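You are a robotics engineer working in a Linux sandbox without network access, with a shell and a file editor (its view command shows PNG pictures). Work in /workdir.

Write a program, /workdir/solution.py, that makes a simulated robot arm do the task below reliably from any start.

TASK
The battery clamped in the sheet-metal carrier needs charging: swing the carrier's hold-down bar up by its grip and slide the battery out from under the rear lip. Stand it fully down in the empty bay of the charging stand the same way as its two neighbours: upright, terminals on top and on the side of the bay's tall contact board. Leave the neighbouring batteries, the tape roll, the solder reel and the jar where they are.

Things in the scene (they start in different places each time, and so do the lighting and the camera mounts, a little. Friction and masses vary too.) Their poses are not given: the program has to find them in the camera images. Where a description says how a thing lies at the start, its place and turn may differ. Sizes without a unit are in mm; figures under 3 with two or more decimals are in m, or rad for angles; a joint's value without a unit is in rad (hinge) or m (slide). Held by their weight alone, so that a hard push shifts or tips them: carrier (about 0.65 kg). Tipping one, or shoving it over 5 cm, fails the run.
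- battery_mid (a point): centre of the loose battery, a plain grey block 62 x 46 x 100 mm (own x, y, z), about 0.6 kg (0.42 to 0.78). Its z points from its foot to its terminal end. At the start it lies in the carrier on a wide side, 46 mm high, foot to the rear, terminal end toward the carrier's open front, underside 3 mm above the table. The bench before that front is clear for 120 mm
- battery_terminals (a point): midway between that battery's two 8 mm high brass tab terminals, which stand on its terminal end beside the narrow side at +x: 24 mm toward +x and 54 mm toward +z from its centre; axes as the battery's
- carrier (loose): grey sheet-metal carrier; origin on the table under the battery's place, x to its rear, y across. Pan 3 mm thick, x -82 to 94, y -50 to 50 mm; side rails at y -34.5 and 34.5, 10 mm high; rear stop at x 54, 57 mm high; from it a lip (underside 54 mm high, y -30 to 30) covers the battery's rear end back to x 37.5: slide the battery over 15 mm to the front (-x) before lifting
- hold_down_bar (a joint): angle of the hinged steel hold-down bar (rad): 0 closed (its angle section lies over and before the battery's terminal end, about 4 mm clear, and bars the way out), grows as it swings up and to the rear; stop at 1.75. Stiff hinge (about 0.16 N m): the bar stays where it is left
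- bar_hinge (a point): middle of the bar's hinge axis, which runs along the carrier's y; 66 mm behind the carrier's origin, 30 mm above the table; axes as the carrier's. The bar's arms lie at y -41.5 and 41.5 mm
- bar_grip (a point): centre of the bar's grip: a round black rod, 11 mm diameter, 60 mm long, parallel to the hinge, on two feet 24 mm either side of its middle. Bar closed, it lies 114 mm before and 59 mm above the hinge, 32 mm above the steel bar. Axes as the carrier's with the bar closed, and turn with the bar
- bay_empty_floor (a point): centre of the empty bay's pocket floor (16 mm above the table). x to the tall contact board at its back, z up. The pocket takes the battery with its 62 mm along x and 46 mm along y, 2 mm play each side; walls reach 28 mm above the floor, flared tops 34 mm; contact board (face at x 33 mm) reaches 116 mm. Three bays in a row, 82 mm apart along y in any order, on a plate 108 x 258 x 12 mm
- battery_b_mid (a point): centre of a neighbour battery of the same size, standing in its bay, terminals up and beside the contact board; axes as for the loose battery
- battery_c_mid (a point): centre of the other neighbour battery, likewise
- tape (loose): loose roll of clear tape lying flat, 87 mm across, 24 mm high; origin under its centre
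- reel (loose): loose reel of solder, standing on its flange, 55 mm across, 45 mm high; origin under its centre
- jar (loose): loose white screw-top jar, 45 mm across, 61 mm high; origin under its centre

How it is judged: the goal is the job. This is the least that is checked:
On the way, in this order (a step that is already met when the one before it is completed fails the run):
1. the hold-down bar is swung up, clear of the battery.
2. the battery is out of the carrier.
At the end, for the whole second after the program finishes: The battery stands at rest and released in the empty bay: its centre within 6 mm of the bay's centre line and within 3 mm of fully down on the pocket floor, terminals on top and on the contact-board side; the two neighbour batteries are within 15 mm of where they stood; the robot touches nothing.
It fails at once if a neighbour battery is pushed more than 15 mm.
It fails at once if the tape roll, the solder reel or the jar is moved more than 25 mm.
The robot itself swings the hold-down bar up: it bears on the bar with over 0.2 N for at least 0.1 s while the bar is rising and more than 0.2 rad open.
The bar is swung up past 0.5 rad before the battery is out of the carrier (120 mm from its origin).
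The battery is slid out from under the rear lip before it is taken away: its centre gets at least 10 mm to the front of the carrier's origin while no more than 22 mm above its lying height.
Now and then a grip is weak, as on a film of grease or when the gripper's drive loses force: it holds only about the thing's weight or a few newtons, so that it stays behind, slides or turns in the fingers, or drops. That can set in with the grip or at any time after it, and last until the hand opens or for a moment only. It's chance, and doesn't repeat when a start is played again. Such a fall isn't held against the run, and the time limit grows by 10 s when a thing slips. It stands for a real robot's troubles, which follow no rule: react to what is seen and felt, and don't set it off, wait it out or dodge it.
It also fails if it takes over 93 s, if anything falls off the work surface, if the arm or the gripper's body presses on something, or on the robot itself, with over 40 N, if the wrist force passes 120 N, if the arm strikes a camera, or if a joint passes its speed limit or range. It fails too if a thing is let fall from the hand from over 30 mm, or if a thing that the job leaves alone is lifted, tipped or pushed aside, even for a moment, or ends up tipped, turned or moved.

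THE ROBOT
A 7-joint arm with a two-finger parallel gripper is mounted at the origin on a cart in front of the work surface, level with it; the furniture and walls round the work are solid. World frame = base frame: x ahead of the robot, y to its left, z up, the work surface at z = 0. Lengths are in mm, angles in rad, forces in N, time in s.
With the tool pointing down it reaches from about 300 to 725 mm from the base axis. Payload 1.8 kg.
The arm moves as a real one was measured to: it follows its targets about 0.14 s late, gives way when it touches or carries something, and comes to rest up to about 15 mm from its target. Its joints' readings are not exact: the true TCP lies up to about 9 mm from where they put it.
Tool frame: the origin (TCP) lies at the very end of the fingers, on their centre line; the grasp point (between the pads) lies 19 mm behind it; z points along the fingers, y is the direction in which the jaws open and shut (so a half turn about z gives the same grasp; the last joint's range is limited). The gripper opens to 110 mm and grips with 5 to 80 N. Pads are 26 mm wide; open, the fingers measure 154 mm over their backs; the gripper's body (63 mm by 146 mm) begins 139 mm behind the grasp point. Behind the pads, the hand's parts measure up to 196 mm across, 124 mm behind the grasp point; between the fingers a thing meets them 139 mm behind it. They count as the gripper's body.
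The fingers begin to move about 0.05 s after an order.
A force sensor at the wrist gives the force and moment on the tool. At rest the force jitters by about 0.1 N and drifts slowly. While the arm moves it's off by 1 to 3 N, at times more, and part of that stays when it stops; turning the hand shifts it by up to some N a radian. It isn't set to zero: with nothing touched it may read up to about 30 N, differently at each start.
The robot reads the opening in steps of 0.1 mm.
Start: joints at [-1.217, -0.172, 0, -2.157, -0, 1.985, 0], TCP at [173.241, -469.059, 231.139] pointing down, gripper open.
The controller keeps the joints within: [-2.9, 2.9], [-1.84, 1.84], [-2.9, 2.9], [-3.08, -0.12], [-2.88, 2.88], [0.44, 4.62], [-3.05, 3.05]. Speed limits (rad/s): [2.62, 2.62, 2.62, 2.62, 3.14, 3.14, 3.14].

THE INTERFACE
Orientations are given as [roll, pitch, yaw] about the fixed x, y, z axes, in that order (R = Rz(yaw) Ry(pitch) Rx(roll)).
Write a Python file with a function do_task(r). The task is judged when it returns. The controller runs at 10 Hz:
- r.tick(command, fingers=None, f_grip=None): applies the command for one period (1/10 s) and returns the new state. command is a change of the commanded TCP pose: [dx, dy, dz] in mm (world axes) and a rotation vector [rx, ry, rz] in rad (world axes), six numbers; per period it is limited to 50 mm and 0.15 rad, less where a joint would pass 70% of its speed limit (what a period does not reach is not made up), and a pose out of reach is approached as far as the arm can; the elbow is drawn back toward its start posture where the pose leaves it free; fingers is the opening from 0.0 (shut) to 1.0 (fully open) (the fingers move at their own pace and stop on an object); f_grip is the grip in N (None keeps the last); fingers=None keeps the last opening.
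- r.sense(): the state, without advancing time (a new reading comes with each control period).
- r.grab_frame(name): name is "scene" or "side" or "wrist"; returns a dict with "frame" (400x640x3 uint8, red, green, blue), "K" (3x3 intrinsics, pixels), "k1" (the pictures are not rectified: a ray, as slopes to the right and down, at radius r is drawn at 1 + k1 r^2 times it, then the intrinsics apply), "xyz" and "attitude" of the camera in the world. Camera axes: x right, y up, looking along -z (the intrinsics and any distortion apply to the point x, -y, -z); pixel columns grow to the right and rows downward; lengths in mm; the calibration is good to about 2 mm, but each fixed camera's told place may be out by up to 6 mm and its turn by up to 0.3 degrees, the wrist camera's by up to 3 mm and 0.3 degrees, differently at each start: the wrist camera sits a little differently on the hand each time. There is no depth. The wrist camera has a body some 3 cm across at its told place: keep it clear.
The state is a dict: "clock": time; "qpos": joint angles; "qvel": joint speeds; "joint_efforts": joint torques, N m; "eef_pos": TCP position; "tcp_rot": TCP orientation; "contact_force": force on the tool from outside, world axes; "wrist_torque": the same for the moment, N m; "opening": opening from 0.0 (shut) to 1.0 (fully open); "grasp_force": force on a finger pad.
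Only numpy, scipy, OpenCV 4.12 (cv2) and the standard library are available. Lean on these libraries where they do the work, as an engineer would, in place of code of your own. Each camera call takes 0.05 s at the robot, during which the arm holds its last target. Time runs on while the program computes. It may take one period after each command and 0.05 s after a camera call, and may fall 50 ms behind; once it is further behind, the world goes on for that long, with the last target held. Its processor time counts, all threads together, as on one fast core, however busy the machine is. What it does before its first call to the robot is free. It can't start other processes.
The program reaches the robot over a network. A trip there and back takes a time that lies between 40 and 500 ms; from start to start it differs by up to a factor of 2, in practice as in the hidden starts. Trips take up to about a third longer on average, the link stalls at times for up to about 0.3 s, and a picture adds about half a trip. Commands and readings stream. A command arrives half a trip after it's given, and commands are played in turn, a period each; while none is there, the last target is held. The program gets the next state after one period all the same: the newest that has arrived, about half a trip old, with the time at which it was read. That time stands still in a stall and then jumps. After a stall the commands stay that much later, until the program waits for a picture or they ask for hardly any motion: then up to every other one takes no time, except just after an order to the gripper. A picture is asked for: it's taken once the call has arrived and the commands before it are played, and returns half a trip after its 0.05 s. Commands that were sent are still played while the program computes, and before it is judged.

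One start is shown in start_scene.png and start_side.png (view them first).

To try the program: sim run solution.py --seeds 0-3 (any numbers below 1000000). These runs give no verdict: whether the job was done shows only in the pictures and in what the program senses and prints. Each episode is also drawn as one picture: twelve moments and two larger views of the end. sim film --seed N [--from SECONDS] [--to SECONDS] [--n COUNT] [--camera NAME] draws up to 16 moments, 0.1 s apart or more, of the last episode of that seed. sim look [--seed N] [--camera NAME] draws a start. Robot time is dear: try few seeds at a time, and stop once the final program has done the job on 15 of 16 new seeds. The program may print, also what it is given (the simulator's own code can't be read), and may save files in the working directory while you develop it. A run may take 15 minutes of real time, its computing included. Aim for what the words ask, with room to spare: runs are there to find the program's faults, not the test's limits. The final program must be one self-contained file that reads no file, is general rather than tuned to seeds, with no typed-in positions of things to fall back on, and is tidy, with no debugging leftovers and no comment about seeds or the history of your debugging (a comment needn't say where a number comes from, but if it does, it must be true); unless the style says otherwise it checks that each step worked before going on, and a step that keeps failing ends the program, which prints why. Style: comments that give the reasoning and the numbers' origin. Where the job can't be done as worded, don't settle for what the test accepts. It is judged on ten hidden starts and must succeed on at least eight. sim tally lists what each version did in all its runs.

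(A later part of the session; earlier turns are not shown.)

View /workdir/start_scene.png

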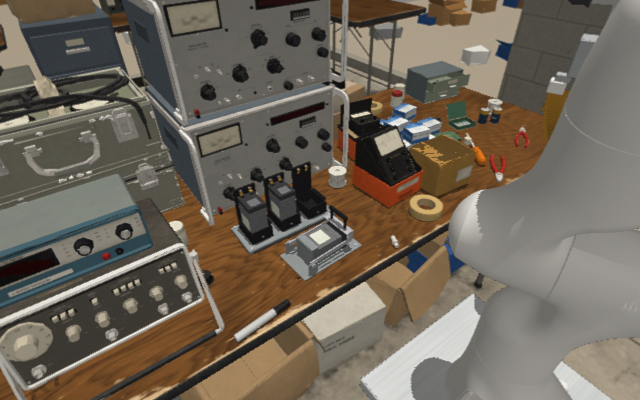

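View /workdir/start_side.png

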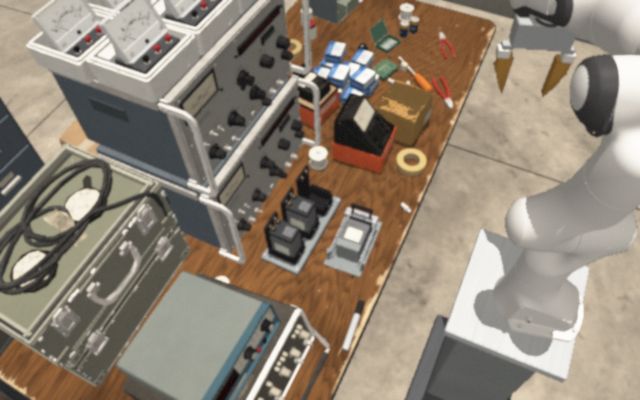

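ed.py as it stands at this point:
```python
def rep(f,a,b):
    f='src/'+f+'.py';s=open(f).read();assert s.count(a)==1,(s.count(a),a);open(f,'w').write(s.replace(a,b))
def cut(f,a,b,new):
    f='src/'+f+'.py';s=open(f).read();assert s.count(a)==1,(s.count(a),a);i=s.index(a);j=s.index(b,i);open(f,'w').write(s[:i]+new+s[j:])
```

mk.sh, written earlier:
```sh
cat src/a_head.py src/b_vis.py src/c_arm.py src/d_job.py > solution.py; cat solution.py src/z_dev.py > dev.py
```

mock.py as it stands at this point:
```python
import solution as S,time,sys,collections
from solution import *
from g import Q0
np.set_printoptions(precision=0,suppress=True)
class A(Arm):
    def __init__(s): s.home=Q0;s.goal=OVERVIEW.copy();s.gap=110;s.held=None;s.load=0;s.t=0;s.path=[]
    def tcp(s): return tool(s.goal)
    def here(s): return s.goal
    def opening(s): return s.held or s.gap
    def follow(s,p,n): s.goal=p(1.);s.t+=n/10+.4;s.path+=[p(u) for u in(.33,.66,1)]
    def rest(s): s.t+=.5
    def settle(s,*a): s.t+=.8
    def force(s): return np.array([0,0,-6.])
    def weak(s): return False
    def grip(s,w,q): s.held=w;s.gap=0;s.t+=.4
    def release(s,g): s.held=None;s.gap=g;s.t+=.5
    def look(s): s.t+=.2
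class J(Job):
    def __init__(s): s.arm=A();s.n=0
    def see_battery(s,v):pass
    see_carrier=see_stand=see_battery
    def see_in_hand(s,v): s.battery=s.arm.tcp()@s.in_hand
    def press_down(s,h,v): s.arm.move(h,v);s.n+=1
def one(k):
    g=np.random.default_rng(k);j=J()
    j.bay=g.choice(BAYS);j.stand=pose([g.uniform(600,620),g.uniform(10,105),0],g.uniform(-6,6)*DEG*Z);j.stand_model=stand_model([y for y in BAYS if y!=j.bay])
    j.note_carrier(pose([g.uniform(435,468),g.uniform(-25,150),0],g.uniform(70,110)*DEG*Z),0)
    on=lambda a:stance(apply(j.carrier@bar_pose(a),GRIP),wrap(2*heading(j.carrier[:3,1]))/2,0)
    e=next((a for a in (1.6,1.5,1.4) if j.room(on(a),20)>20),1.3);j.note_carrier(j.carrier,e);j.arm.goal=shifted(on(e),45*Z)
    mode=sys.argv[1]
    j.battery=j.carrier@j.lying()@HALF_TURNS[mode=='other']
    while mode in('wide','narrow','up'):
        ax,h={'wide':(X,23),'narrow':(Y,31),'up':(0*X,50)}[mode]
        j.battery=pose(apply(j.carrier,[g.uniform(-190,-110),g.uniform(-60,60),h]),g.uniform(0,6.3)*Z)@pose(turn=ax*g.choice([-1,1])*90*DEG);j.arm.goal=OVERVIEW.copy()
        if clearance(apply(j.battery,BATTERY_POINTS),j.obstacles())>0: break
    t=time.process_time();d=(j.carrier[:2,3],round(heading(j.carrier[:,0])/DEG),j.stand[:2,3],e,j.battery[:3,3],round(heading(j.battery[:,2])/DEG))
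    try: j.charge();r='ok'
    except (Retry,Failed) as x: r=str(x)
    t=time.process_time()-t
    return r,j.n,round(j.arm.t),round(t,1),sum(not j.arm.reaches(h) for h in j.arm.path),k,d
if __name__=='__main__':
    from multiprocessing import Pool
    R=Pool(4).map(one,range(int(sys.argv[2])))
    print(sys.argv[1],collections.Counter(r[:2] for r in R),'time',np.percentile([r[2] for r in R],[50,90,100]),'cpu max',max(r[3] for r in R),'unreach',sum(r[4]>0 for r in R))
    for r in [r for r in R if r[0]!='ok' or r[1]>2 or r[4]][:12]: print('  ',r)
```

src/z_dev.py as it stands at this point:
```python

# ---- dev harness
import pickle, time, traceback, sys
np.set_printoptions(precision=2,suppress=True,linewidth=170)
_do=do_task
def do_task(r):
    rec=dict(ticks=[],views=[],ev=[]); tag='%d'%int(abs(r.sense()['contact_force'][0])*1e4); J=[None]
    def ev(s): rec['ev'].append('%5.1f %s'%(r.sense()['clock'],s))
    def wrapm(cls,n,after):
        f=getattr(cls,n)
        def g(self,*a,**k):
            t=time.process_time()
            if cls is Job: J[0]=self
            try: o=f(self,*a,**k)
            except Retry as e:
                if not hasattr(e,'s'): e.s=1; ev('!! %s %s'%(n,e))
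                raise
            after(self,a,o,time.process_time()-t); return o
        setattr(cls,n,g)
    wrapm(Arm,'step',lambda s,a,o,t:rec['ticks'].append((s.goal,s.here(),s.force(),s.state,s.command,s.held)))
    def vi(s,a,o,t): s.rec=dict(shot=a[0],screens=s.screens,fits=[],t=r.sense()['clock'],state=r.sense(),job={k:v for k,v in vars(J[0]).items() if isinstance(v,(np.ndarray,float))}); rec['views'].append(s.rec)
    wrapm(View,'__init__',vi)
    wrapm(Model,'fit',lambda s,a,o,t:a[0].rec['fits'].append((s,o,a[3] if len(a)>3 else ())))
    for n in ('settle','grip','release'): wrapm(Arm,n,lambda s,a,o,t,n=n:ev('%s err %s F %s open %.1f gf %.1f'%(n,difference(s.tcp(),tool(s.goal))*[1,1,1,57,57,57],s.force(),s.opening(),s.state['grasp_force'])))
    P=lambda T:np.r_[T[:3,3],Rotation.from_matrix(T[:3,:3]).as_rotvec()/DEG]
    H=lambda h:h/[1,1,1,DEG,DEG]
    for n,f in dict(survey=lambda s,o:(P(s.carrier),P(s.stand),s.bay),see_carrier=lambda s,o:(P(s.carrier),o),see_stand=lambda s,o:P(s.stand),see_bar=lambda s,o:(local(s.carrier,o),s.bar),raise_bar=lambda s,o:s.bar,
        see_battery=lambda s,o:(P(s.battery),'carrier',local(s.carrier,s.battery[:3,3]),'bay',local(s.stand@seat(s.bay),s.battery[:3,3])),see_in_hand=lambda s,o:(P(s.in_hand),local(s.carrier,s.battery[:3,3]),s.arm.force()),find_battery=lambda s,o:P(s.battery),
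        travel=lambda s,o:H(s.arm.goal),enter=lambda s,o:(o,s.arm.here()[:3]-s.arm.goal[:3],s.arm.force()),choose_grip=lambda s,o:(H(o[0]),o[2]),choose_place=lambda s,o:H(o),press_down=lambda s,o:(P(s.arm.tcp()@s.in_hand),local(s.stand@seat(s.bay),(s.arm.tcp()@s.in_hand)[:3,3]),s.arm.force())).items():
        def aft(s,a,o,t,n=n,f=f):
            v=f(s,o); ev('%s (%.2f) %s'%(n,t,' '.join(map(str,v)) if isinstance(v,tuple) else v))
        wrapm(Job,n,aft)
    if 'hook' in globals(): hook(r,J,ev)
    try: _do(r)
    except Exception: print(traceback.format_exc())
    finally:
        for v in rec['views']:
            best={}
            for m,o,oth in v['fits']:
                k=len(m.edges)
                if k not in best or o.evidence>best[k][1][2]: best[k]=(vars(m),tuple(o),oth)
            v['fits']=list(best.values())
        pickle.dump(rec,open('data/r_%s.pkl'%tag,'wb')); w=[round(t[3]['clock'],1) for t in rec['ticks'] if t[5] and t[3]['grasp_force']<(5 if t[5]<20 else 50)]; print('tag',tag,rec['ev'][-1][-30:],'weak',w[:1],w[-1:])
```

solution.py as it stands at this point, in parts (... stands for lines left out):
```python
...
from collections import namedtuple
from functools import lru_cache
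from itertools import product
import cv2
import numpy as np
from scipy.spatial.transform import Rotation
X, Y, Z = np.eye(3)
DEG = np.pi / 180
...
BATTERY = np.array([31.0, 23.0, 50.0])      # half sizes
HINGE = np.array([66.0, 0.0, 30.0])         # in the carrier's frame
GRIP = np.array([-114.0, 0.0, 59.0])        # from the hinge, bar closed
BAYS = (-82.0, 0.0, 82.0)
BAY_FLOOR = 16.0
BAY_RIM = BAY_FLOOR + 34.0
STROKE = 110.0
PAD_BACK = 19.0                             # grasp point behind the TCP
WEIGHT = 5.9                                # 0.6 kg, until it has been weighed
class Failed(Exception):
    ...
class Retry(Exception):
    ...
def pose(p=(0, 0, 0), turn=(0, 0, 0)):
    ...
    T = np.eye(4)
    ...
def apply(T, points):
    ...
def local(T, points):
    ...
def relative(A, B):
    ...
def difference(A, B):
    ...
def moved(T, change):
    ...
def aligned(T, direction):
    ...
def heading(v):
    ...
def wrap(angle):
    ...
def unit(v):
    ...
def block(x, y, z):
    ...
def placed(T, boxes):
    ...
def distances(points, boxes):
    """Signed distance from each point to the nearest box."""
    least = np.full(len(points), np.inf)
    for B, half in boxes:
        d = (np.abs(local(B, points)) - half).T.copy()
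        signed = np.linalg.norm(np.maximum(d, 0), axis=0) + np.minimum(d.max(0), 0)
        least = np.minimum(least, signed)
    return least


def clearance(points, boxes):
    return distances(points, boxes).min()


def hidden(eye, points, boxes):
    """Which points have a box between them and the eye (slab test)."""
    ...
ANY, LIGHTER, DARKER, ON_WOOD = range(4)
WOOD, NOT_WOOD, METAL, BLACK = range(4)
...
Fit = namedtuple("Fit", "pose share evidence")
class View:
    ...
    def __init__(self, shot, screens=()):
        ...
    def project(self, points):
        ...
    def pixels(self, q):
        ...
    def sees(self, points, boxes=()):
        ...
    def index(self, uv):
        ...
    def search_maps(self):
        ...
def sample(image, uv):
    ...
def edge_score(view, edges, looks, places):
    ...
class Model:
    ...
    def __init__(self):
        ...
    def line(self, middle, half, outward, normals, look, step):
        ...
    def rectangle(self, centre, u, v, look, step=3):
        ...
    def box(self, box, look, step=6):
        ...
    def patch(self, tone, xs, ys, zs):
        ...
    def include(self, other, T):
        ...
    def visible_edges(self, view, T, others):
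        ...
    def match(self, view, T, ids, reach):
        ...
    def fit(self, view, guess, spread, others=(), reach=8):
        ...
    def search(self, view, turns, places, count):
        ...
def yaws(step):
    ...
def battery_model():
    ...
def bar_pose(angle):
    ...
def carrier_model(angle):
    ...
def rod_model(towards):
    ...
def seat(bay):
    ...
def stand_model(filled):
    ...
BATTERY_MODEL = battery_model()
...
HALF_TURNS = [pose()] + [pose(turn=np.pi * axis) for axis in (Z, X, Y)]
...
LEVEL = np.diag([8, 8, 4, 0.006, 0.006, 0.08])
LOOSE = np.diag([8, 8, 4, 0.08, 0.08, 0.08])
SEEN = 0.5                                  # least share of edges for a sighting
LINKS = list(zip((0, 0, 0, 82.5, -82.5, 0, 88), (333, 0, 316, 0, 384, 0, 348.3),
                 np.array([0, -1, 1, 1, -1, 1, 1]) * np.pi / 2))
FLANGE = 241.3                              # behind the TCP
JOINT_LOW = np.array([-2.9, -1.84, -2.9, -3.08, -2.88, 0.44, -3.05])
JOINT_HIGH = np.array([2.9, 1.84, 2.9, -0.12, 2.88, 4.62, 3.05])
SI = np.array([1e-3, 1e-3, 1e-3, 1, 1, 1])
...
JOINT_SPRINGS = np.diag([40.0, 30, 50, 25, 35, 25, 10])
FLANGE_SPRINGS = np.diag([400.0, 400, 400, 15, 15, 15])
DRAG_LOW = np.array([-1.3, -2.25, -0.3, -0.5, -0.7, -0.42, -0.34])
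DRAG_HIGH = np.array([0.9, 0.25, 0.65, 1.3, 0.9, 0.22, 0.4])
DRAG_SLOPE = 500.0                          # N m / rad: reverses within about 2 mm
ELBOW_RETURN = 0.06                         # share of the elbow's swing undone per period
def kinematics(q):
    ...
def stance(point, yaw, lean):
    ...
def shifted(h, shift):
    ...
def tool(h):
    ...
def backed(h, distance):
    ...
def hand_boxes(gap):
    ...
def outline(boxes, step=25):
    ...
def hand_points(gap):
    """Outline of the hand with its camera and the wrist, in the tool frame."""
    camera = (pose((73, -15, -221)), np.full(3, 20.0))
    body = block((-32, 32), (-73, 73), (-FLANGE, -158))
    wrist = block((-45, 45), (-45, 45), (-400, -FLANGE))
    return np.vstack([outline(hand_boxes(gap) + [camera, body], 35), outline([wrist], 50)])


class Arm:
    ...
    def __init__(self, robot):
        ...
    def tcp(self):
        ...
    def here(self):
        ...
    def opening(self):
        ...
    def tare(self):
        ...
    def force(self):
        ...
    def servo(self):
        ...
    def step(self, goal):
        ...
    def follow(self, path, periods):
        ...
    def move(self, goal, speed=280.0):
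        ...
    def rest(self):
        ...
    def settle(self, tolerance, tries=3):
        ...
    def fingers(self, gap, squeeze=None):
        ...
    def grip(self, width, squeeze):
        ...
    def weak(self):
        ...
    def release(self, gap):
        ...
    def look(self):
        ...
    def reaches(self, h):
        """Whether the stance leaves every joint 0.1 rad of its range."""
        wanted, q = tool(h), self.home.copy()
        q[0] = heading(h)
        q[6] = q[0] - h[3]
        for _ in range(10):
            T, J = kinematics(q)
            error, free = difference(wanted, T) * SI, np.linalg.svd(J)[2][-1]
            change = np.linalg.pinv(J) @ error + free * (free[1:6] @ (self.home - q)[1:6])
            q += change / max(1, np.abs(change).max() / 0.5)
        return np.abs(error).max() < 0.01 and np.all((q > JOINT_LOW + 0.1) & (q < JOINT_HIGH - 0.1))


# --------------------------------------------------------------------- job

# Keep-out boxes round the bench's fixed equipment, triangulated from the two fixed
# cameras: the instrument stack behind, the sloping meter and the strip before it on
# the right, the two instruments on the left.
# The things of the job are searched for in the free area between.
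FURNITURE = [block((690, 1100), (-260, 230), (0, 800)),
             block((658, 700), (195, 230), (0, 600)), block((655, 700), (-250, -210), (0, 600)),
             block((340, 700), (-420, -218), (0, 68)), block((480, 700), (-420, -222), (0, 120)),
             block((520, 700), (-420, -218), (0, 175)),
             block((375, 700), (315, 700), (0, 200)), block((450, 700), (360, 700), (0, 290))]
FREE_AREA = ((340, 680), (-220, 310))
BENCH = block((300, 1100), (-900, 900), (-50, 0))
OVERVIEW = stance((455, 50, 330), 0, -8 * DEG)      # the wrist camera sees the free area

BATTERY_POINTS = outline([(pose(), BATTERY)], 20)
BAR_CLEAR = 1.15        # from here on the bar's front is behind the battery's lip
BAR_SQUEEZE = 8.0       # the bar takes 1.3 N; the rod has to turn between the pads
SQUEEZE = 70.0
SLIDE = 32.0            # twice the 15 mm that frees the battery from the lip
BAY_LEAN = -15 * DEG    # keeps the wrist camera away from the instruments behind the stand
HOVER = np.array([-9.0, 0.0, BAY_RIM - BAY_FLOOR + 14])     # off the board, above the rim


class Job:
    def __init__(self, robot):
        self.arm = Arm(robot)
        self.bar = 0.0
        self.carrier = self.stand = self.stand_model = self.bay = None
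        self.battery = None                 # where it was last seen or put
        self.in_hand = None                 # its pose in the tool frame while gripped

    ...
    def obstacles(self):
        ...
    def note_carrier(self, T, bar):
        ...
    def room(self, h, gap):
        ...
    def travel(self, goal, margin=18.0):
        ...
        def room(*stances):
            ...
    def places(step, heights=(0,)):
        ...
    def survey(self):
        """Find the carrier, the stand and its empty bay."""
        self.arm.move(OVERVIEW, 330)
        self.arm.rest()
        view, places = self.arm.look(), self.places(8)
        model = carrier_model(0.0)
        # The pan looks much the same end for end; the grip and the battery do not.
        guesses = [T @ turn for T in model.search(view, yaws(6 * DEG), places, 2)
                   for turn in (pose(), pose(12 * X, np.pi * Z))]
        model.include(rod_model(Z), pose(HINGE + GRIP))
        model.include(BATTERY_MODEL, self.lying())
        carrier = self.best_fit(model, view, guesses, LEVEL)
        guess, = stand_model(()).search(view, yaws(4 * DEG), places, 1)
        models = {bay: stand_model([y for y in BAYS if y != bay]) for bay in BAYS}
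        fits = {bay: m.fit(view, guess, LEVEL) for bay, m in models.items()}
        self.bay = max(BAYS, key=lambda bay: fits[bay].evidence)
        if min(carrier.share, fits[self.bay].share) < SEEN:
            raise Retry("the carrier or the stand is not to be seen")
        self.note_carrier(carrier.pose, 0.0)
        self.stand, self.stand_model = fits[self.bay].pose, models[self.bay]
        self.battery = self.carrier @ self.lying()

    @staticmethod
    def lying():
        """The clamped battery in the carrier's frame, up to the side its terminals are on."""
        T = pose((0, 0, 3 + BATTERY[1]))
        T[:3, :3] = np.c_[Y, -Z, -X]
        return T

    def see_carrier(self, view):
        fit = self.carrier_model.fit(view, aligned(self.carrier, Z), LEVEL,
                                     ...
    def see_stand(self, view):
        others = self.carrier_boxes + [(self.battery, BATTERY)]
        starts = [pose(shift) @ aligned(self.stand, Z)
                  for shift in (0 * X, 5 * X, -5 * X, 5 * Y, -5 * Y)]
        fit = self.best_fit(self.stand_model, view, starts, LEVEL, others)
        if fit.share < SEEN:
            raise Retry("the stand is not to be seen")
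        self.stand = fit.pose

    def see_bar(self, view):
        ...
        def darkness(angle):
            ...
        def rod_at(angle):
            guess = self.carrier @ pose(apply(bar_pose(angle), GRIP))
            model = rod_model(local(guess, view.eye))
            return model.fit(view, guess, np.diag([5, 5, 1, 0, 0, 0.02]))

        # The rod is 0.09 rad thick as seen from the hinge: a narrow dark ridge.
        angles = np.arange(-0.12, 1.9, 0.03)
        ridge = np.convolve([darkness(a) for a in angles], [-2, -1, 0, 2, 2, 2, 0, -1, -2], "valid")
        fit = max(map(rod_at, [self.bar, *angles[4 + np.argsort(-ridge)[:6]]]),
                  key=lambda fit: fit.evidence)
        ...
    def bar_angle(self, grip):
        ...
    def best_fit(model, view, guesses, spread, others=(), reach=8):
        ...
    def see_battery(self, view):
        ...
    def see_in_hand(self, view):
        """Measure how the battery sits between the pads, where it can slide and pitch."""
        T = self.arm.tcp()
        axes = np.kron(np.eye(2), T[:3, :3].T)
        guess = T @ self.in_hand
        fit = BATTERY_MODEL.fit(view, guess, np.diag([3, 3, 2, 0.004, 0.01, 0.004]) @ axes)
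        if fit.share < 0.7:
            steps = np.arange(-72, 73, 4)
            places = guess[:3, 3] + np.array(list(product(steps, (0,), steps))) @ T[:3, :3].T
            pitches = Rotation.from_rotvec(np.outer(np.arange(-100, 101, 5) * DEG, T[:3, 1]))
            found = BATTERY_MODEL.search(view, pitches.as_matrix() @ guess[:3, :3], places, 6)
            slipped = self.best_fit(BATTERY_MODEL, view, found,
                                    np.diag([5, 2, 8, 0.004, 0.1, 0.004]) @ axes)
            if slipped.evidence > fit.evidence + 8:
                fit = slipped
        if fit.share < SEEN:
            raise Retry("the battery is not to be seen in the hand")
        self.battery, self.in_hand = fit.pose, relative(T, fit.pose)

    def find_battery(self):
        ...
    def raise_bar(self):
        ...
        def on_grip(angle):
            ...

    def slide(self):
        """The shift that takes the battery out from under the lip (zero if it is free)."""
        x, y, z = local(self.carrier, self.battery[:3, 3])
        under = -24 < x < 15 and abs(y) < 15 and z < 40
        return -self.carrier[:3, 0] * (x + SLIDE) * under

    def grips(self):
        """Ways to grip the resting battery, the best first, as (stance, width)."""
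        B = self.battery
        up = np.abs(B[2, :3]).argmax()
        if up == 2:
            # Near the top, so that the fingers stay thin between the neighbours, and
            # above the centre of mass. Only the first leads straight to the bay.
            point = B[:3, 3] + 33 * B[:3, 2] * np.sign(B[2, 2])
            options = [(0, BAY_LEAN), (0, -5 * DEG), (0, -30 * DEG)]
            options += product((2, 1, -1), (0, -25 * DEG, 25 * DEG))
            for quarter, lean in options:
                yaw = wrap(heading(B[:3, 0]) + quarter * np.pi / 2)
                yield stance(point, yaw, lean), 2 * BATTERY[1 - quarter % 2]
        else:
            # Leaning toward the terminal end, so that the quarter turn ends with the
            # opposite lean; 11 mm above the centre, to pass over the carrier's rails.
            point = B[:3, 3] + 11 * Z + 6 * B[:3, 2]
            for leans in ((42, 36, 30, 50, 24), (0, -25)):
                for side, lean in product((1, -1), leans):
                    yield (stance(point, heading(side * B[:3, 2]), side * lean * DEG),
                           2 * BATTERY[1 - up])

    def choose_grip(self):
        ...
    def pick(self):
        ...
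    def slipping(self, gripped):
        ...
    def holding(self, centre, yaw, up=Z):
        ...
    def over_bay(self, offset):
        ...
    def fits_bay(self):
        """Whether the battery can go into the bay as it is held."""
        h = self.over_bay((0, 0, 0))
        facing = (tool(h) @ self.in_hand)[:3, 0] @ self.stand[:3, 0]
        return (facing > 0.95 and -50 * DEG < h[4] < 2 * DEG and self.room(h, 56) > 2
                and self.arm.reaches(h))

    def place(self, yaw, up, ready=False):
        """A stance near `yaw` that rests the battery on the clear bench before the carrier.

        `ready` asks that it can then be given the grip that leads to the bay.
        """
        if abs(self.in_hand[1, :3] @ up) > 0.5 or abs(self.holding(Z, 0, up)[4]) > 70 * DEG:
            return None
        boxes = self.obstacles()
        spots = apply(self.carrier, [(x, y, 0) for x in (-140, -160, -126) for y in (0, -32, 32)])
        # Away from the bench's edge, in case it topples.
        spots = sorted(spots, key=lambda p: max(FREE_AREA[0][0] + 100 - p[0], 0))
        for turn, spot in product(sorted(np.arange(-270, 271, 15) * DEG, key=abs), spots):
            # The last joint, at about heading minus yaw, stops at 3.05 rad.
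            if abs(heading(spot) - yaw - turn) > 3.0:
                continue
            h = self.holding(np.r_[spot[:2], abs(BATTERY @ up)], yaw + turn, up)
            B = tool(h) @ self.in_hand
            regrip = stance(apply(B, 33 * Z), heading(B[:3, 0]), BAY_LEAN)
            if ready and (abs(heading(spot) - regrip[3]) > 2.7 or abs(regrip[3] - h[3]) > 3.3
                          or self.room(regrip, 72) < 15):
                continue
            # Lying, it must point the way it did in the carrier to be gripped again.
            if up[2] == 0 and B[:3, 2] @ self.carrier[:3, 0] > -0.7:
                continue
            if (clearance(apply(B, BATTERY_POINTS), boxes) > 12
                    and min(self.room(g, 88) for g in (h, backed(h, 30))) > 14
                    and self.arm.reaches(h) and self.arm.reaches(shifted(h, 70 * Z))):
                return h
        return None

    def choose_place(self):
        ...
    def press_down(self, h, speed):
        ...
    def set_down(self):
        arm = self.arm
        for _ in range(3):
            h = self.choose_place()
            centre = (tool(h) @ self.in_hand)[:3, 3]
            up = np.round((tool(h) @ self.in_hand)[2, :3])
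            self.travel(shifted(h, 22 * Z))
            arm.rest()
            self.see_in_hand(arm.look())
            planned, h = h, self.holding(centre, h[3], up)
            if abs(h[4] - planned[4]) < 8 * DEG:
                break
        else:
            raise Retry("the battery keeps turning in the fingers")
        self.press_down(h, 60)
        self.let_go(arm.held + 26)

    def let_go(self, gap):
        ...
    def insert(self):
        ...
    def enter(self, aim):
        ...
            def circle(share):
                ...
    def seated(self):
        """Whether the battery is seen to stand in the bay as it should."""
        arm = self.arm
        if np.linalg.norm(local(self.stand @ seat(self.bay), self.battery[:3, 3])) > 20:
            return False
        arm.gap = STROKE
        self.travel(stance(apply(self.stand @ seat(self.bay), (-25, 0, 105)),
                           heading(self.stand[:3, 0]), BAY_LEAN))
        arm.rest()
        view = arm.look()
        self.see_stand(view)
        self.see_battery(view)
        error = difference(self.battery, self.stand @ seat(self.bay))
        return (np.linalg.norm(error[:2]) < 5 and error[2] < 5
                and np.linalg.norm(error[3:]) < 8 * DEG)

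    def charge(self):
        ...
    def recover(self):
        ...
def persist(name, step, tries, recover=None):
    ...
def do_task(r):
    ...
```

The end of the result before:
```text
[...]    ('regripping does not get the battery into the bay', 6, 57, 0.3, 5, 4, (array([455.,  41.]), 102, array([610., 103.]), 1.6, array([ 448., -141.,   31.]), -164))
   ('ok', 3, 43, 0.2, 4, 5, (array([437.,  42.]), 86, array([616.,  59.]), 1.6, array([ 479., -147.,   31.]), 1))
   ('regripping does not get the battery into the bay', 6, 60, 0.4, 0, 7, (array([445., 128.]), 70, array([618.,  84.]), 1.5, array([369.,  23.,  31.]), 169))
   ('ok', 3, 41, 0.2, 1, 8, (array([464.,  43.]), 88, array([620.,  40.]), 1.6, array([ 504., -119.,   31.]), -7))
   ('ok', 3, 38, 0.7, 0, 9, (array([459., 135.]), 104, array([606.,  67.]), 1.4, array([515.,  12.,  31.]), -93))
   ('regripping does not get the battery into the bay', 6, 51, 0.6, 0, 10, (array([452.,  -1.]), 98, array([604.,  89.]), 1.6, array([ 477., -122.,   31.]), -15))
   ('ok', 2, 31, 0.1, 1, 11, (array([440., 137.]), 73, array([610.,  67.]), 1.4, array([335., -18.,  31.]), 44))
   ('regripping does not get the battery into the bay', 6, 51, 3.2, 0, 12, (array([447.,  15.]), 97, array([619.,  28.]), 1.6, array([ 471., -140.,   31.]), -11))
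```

```bash
cd /workdir; python3 - <<'E'
from ed import *
cut('a_head','    least = np.full','def clearance','''    poses, halves = (np.array(part, np.float32) for part in zip(*boxes))
    offsets = np.asarray(points, np.float32).T - poses[:, :3, 3:]
    d = np.abs(poses[:, :3, :3].transpose(0, 2, 1) @ offsets) - halves[..., None]
    return (np.linalg.norm(np.maximum(d, 0), axis=1) + np.minimum(d.max(1), 0)).min(0)


''')
cut('d_job','# Keep-out boxes','FREE_AREA','''# Keep-out boxes round the bench's fixed equipment, triangulated from the two fixed
# cameras. The things of the job are searched for in the free area between them.
FURNITURE = [block((690, 1100), (-260, 230), (0, 800)),     # instrument stack behind
             block((658, 700), (195, 230), (0, 600)),       # and its handles
             block((655, 700), (-250, -210), (0, 600)),
             block((460, 700), (-420, -218), (0, 175)),     # meter on the right
             block((340, 460), (-420, -210), (0, 65)),      # cluttered strip before it
             block((375, 700), (315, 700), (0, 200)),       # two instruments on the left
             block((450, 700), (360, 700), (0, 290))]
''')
rep('c_arm','np.full(3, 20.0)','np.full(3, 17.0)')
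rep('d_job','''BAY_LEAN = -15 * DEG    # keeps the wrist camera away from the instruments behind the stand
''','')
rep('d_job','''        self.battery = self.carrier @ self.lying()
''','''        self.battery = self.carrier @ self.lying()
        self.choose_bay_lean()

    def choose_bay_lean(self):
        """Lean back just enough to keep hand and camera off the instruments behind the bay."""
        point, yaw = apply(self.stand @ seat(self.bay), TOP_GRIP), heading(self.stand[:3, 0])
        for self.bay_lean in np.array([-15, -20, -25, -30]) * DEG:
            points = apply(tool(stance(point, yaw, self.bay_lean)), hand_points(60))
            if clearance(points, FURNITURE) > 22:
                break
''')
rep('d_job','self.stand_model = self.bay = None','self.stand_model = self.bay = self.bay_lean = None')
rep('d_job','HOVER = ','''TOP_GRIP = 33 * Z       # near the top, where the fingers are thin between the neighbours
HOVER = ''')
cut('d_job','    def grips(self)','    def pick','''    def grips(self, B):
        """Ways to grip a battery resting at B, the best first, as (stance, width)."""
        up = np.abs(B[2, :3]).argmax()
        if up == 2:
            # Only the first leads straight to the bay; the others serve to turn it.
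            point = apply(B, TOP_GRIP * np.sign(B[2, 2]))
            options = [(0, self.bay_lean), *product((0, 2, 1, -1), (0, -25 * DEG, 25 * DEG))]
            for quarter, lean in options:
                yaw = wrap(heading(B[:3, 0]) + quarter * np.pi / 2)
                yield stance(point, yaw, lean), 2 * BATTERY[1 - quarter % 2]
        else:
            # Leaning toward the terminal end, so that the quarter turn ends with the
            # opposite lean; 11 mm above the centre, to pass over the carrier's rails.
            # The last two leans only serve to lay it down in a better place.
            point = apply(B, 6 * Z) + 11 * Z
            for leans in ((42, 36, 50), (30, 58, 24), (0, -25)):
                for side, lean in product((1, -1), leans):
                    yield (stance(point, heading(side * B[:3, 2]), side * lean * DEG),
                           2 * BATTERY[1 - up])

    def choose_grip(self):
        """The best grip that there is room for and that leads on: (stance, width, opening)."""
        possible = []
        for (spare, margin), (h, width) in product(((26, 10), (14, 4)), self.grips(self.battery)):
            gap = width + spare
            # The finger ends have to come close to things; the rest does not.
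            points = hand_points(gap)
            behind = points[points[:, 2] < -60]
            way = (h, backed(h, 45), shifted(h, self.slide()))
            room = clearance(np.vstack([apply(tool(g), behind) for g in way]), self.obstacles())
            tried = any(np.array_equal(h, grip[0]) for grip, _ in possible)
            if (not tried and room > margin and self.room(h, gap) > -3
                    and self.arm.reaches(h) and self.arm.reaches(backed(h, 45))):
                self.in_hand = aligned(relative(tool(h), self.battery), Y)
                if self.fits_bay() or self.place(h[3], Z) is not None:
                    return h, width, gap
                possible.append(((h, width, gap), self.in_hand))
        for grip, self.in_hand in possible:
            if self.choose_place(grip[0][3]) is not None:
                return grip
        raise Retry("the hand cannot get at the battery")

''')
cut('d_job','    def place(self','    def press_down','''    def place(self, yaw, up, ready=True):
        """A stance near `yaw` that rests the battery on the clear bench before the carrier.

        `ready` asks that there is then room for the best of the next grips.
        """
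        if abs(self.in_hand[1, :3] @ up) > 0.5 or abs(self.holding(Z, 0, up)[4]) > 70 * DEG:
            return None
        spots = apply(self.carrier, [(x, y, 0) for x in (-140, -160, -126) for y in (0, -32, 32)])
        # Away from the bench's edge, in case it topples.
        spots = sorted(spots * [1, 1, 0], key=lambda p: max(FREE_AREA[0][0] + 100 - p[0], 0))
        options, boxes = [], self.obstacles()
        for turn in np.arange(-270, 271, 15) * DEG:
            h = self.holding(abs(BATTERY @ up) * Z, yaw + turn, up)
            regrip, width = next(self.grips(tool(h) @ self.in_hand))
            options.append((abs(turn) + abs(regrip[3] - h[3]), h, regrip, width))
        for (_, h, regrip, width), spot in product(sorted(options, key=lambda o: o[0]), spots):
            h, regrip = shifted(h, spot), shifted(regrip, spot)
            stances = [(h, 88), (shifted(h, 70 * Z), 88)]
            stances += [(regrip, width + 26), (backed(regrip, 45), width + 26)] * ready
            # The last joint, at about heading minus yaw, stops at 3.05 rad.
            if (all(abs(heading(g) - g[3]) < 2.7 for g, _ in stances)
                    and clearance(apply(tool(h) @ self.in_hand, BATTERY_POINTS), boxes) > 12
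                    and all(clearance(apply(tool(g), hand_points(gap)), boxes) > 14
                            for g, gap in stances)
                    and self.room(h, 88) > 2 and all(self.arm.reaches(g) for g, _ in stances)):
                return h
        return None

    def choose_place(self, yaw):
        """Upright and ready if possible; failing that, upright anyhow or on a side."""
        ways = ((Z, True), (Z, False), (Y, True), (-Y, True), (X, True), (-X, True))
        places = (self.place(yaw, *way) for way in ways)
        return next((h for h in places if h is not None), None)

''')
rep('d_job','''            h = self.choose_place()
''','''            h = self.choose_place(arm.goal[3])
            if h is None:
                raise Failed("there is no room to put the battery down")
''')
rep('d_job','heading(self.stand[:3, 0]), BAY_LEAN))','heading(self.stand[:3, 0]), self.bay_lean))')
rep('c_arm','''            q += change / max(1, np.abs(change).max() / 0.5)
''','''            q += change / max(1, np.abs(change).max() / 0.5)
            if np.abs(change).max() < 0.01:
                break
''')
cut('d_job','''        if fit.share < 0.7:''','''        if fit.share < SEEN:''','''        loose = np.diag([10, 2, 8, 0.004, 0.15, 0.004]) @ axes
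        slipped = fit
        if fit.share < 0.72:
            steps = np.arange(-70, 71, 5)
            places = guess[:3, 3] + np.array(list(product(steps, (0,), steps))) @ T[:3, :3].T
            pitches = Rotation.from_rotvec(np.outer(np.arange(-102, 103, 6) * DEG, T[:3, 1]))
            found = BATTERY_MODEL.search(view, pitches.as_matrix() @ guess[:3, :3], places, 5)
            slipped = self.best_fit(BATTERY_MODEL, view, found + [fit.pose], loose)
        slipped = BATTERY_MODEL.fit(view, slipped.pose, loose, reach=4)
        # Seen end on, the pitch is less sure than it was before the grip: keep it
        # unless the picture clearly disagrees.
        turned = np.linalg.norm(difference(slipped.pose, fit.pose)[3:]) > 4 * DEG
        if slipped.evidence > fit.evidence + (2 if turned else 10):
            fit = slipped
''')
rep('z_dev',"choose_place=lambda s,o:H(o)","choose_place=lambda s,o:o if o is None else H(o)")
E
sh mk.sh; sed -i 's/    mode=sys.argv\[1\]/    mode=sys.argv[1];j.choose_bay_lean()/; s/sum(not j.arm.reaches(h) for h in j.arm.path)/[h\/[1,1,1,DEG,DEG] for h in j.arm.path if not j.arm.reaches(h)][:1]/; s/r\[4\]>0/len(r[4])/' mock.py; sed -i "s/^    for r in \[r for r in R.*/    for r in [r for r in R if r[0]!='ok'][:8]+[r for r in R if r[4]][:5]: print('  ',r)/" mock.py
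export OMP_NUM_THREADS=1 OPENBLAS_NUM_THREADS=1; python3 vt.py | head -8; for m in start other; do python3 mock.py $m 200; done;  for m in up wide narrow; do python3 mock.py $m 60; done
```

```text
hand 45 share [73.6 77.5 89.2] cpu 0.34
   ('data/r_21708.pkl', 3, 'hand', array([31.7,  0.1]), array([ 87.2, 109.6]), 0.31)
   ('data/r_21708.pkl', 4, 'hand', array([44. ,  0.5]), array([ 87.3, 109.8]), 0.32)
   ('data/r_21708.pkl', 8, 'hand', array([4.8, 4.8]), array([98.2, 65.2]), 0.2)
   ('data/r_23772.pkl', 3, 'hand', array([30.5,  0.7]), array([76.3, 84.5]), 0.34)
   ('data/r_23772.pkl', 4, 'hand', array([44.4,  0.5]), array([74.8, 81.1]), 0.32)
see 38 share [70.4 78.3 89.3] cpu 0.25
   ('data/r_1065.pkl', 3, 'see', array([5.2, 0.5]), array([79.7, 47.6]), 0.15)
start Counter({('ok', 2): 175, ('the hand cannot get at the battery', 0): 15, ('ok', 3): 10}) time [34. 36. 48.] cpu max 0.9 unreach 22
   ('the hand cannot get at the battery', 0, 0, 0.6, [], 16, (array([456., -21.]), 105, array([609.,  19.]), 1.6, array([456., -21.,  26.]), -75))
   ('the hand cannot get at the battery', 0, 0, 0.4, [], 35, (array([438., -25.]), 88, array([609.,  99.]), 1.6, array([438., -25.,  26.]), -92))
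   ('the hand cannot get at the battery', 0, 0, 0.7, [], 38, (array([466., -18.]), 103, array([605.,  78.]), 1.6, array([466., -18.,  26.]), -77))
   ('the hand cannot get at the battery', 0, 0, 0.7, [], 46, (array([466., -10.]), 95, array([602.,  36.]), 1.6, array([466., -10.,  26.]), -85))
   ('the hand cannot get at the battery', 0, 0, 0.5, [], 49, (array([457., -23.]), 101, array([612.,  47.]), 1.6, array([457., -23.,  26.]), -79))
   ('the hand cannot get at the battery', 0, 0, 0.4, [], 64, (array([463., -10.]), 109, array([610.,  16.]), 1.6, array([463., -10.,  26.]), -71))
   ('the hand cannot get at the battery', 0, 0, 0.6, [], 71, (array([442., -17.]), 91, array([611.,  82.]), 1.6, array([442., -17.,  26.]), -89))
   ('the hand cannot get at the battery', 0, 0, 0.7, [], 73, (array([442., -19.]), 104, array([606.,  36.]), 1.6, array([442., -19.,  26.]), -76))
   ('ok', 2, 33, 0.3, [array([462.,  25., 147.,  14., -41.])], 22, (array([450., 148.]), 104, array([604.,  18.]), 1.3, array([450., 148.,  26.]), -76))
   ('ok', 3, 46, 0.7, [array([ 392., -149.,   63.,  116.,   54.])], 29, (array([439., -21.]), 86, array([610.,  59.]), 1.6, array([439., -21.,  26.]), -94))
   ('ok', 2, 33, 0.3, [array([462., -80., 146.,  -4., -46.])], 33, (array([454.,  38.]), 100, array([611.,  96.]), 1.6, array([454.,  38.,  26.]), -80))
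   ('ok', 2, 36, 0.2, [array([ 404., -126.,   71.,  117.,   54.])], 57, (array([448.,   2.]), 87, array([609.,  90.]), 1.6, array([448.,   2.,  26.]), -93))
   ('ok', 3, 43, 0.5, [array([458., -55., 147.,   4., -37.])], 60, (array([463.,  71.]), 109, array([601.,  15.]), 1.6, array([463.,  71.,  26.]), -71))
other Counter({('ok', 2): 173, ('the hand cannot get at the battery', 0): 15, ('ok', 3): 12}) time [32. 33. 49.] cpu max 1.2 unreach 115
   ('the hand cannot get at the battery', 0, 0, 0.7, [], 16, (array([456., -21.]), 105, array([609.,  19.]), 1.6, array([456., -21.,  26.]), -75))
   ('the hand cannot get at the battery', 0, 0, 0.4, [], 35, (array([438., -25.]), 88, array([609.,  99.]), 1.6, array([438., -25.,  26.]), -92))
   ('the hand cannot get at the battery', 0, 0, 0.7, [], 38, (array([466., -18.]), 103, array([605.,  78.]), 1.6, array([466., -18.,  26.]), -77))
   ('the hand cannot get at the battery', 0, 0, 0.7, [], 46, (array([466., -10.]), 95, array([602.,  36.]), 1.6, array([466., -10.,  26.]), -85))
   ('the hand cannot get at the battery', 0, 0, 0.5, [], 49, (array([457., -23.]), 101, array([612.,  47.]), 1.6, array([457., -23.,  26.]), -79))
   ('the hand cannot get at the battery', 0, 0, 0.3, [], 64, (array([463., -10.]), 109, array([610.,  16.]), 1.6, array([463., -10.,  26.]), -71))
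   ('the hand cannot get at the battery', 0, 0, 0.6, [], 71, (array([442., -17.]), 91, array([611.,  82.]), 1.6, array([442., -17.,  26.]), -89))
   ('the hand cannot get at the battery', 0, 0, 0.6, [], 73, (array([442., -19.]), 104, array([606.,  36.]), 1.6, array([442., -19.,  26.]), -76))
   ('ok', 2, 31, 0.1, [array([428., -95., 149., -17., -26.])], 1, (array([445.,  49.]), 103, array([619.,  24.]), 1.6, array([445.,  49.,  26.]), -77))
   ('ok', 2, 31, 0.5, [array([430., -49., 146., -28., -42.])], 2, (array([455., 102.]), 78, array([606.,  87.]), 1.6, array([455., 102.,  26.]), -102))
   ('ok', 2, 32, 0.1, [array([418., -85., 148., -31., -30.])], 3, (array([438.,  51.]), 89, array([605.,  86.]), 1.6, array([438.,  51.,  26.]), -91))
   ('ok', 2, 32, 0.1, [array([ 433., -103.,  146.,  -19.,  -36.])], 4, (array([455.,  41.]), 102, array([610., 103.]), 1.6, array([455.,  41.,  26.]), -78))
   ('ok', 2, 32, 0.1, [array([411., -93., 149., -34., -26.])], 5, (array([437.,  42.]), 86, array([616.,  59.]), 1.6, array([437.,  42.,  26.]), -94))
up Counter({('ok', 1): 46, ('ok', 2): 13, ('regripping does not get the battery into the bay', 6): 1}) time [18. 29. 53.] cpu max 3.0 unreach 6
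   ('regripping does not get the battery into the bay', 6, 53, 3.0, [], 38, (array([466., -18.]), 103, array([605.,  78.]), 1.6, array([ 508., -163.,   50.]), 0))
   ('ok', 2, 26, 0.2, [array([406.,  30., 147., -20., -30.])], 13, (array([438., 141.]), 95, array([617.,  87.]), 1.4, array([404., -52.,  50.]), 0))
   ('ok', 1, 17, 0.0, [array([ 333., -104.,  151.,    6.,  -15.])], 17, (array([442.,  43.]), 87, array([603.,  63.]), 1.6, array([407., -97.,  50.]), 0))
   ('ok', 1, 16, 0.0, [array([361., -34., 151., -19., -15.])], 27, (array([466., 113.]), 70, array([606.,  22.]), 1.6, array([431., -59.,  50.]), 0))
   ('ok', 1, 17, 0.0, [array([ 335., -100.,  151.,  -34.,  -15.])], 35, (array([438., -25.]), 88, array([609.,  99.]), 1.6, array([ 397., -141.,   50.]), 0))
   ('ok', 2, 25, 0.1, [array([401.,  41., 147., -18., -30.])], 52, (array([453., 144.]), 86, array([611.,  59.]), 1.3, array([470., -46.,  50.]), 0))
wide Counter({('ok', 2): 28, ('ok', 3): 19, ('the hand cannot get at the battery', 0): 13}) time [30. 41. 46.] cpu max 0.9 unreach 27
   ('the hand cannot get at the battery', 0, 0, 0.1, [], 10, (array([452.,  -1.]), 98, array([604.,  89.]), 1.6, array([ 417., -131.,   23.]), -38))
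   ('the hand cannot get at the battery', 0, 0, 0.1, [], 15, (array([454.,   1.]), 99, array([616.,  43.]), 1.6, array([ 484., -159.,   23.]), -98))
   ('the hand cannot get at the battery', 0, 0, 0.0, [], 16, (array([456., -21.]), 105, array([609.,  19.]), 1.6, array([ 469., -154.,   23.]), -161))
   ('the hand cannot get at the battery', 0, 0, 0.0, [], 20, (array([449., -12.]), 74, array([609.,  22.]), 1.6, array([ 437., -153.,   23.]), 19))
   ('the hand cannot get at the battery', 0, 0, 0.0, [], 31, (array([457., -18.]), 72, array([601.,  74.]), 1.6, array([ 349., -168.,   23.]), 19))
   ('the hand cannot get at the battery', 0, 0, 0.0, [], 35, (array([438., -25.]), 88, array([609.,  99.]), 1.6, array([ 434., -159.,   23.]), -19))
   ('the hand cannot get at the battery', 0, 0, 0.1, [], 38, (array([466., -18.]), 103, array([605.,  78.]), 1.6, array([ 508., -163.,   23.]), -95))
   ('the hand cannot get at the battery', 0, 0, 0.4, [], 46, (array([466., -10.]), 95, array([602.,  36.]), 1.6, array([ 476., -138.,   23.]), -180))
   ('ok', 2, 29, 0.1, [array([444., -53., 145., -48., -66.])], 2, (array([455., 102.]), 78, array([606.,  87.]), 1.6, array([441., -85.,  23.]), -33))
   ('ok', 3, 40, 0.3, [array([414., -75., 147.,  11., -39.])], 3, (array([438.,  51.]), 89, array([605.,  86.]), 1.6, array([ 407., -126.,   23.]), 131))
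   ('ok', 2, 29, 0.1, [array([477., -45., 145., -46., -66.])], 6, (array([468.,  86.]), 97, array([607.,  45.]), 1.6, array([466., -79.,  23.]), -46))
   ('ok', 3, 40, 0.2, [array([402., -86., 147.,  23., -37.])], 8, (array([464.,  43.]), 88, array([620.,  40.]), 1.6, array([ 504., -119.,   23.]), -97))
   ('ok', 2, 29, 0.1, [array([392., -13., 146., -20., -46.])], 13, (array([438., 141.]), 95, array([617.,  87.]), 1.4, array([404., -52.,  23.]), -95))
narrow Counter({('ok', 2): 29, ('ok', 3): 18, ('the hand cannot get at the battery', 0): 13}) time [31. 41. 43.] cpu max 0.7 unreach 29
   ('the hand cannot get at the battery', 0, 0, 0.0, [], 5, (array([437.,  42.]), 86, array([616.,  59.]), 1.6, array([ 479., -147.,   31.]), 1))
   ('the hand cannot get at the battery', 0, 0, 0.1, [], 10, (array([452.,  -1.]), 98, array([604.,  89.]), 1.6, array([ 477., -122.,   31.]), -15))
   ('the hand cannot get at the battery', 0, 0, 0.0, [], 12, (array([447.,  15.]), 97, array([619.,  28.]), 1.6, array([ 471., -140.,   31.]), -11))
   ('the hand cannot get at the battery', 0, 0, 0.0, [], 15, (array([454.,   1.]), 99, array([616.,  43.]), 1.6, array([ 484., -159.,   31.]), -8))
   ('the hand cannot get at the battery', 0, 0, 0.0, [], 16, (array([456., -21.]), 105, array([609.,  19.]), 1.6, array([ 481., -155.,   31.]), -152))
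   ('the hand cannot get at the battery', 0, 0, 0.0, [], 25, (array([435.,   9.]), 110, array([600.,  31.]), 1.6, array([ 490., -161.,   31.]), -145))
   ('the hand cannot get at the battery', 0, 0, 0.1, [], 29, (array([439., -21.]), 86, array([610.,  59.]), 1.6, array([ 416., -147.,   31.]), 175))
   ('the hand cannot get at the battery', 0, 0, 0.1, [], 35, (array([438., -25.]), 88, array([609.,  99.]), 1.6, array([ 397., -141.,   31.]), 146))
   ('ok', 2, 30, 0.1, [array([446., -57., 146.,  -2., -42.])], 2, (array([455., 102.]), 78, array([606.,  87.]), 1.6, array([441., -85.,  31.]), 57))
   ('ok', 2, 32, 0.1, [array([ 410., -148.,  148.,   -5.,  -30.])], 3, (array([438.,  51.]), 89, array([605.,  86.]), 1.6, array([ 407., -126.,   31.]), -139))
   ('ok', 2, 31, 0.4, [array([472., -88.,  96.,  31., -60.])], 4, (array([455.,  41.]), 102, array([610., 103.]), 1.6, array([ 448., -141.,   31.]), -164))
   ('ok', 3, 41, 0.2, [array([ 411., -114.,  147.,   -7.,  -37.])], 8, (array([464.,  43.]), 88, array([620.,  40.]), 1.6, array([ 504., -119.,   31.]), -7))
   ('ok', 3, 43, 0.3, [array([480., -21., 147.,  -3., -37.])], 9, (array([459., 135.]), 104, array([606.,  67.]), 1.4, array([434.,  -3.,  31.]), 176))
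```

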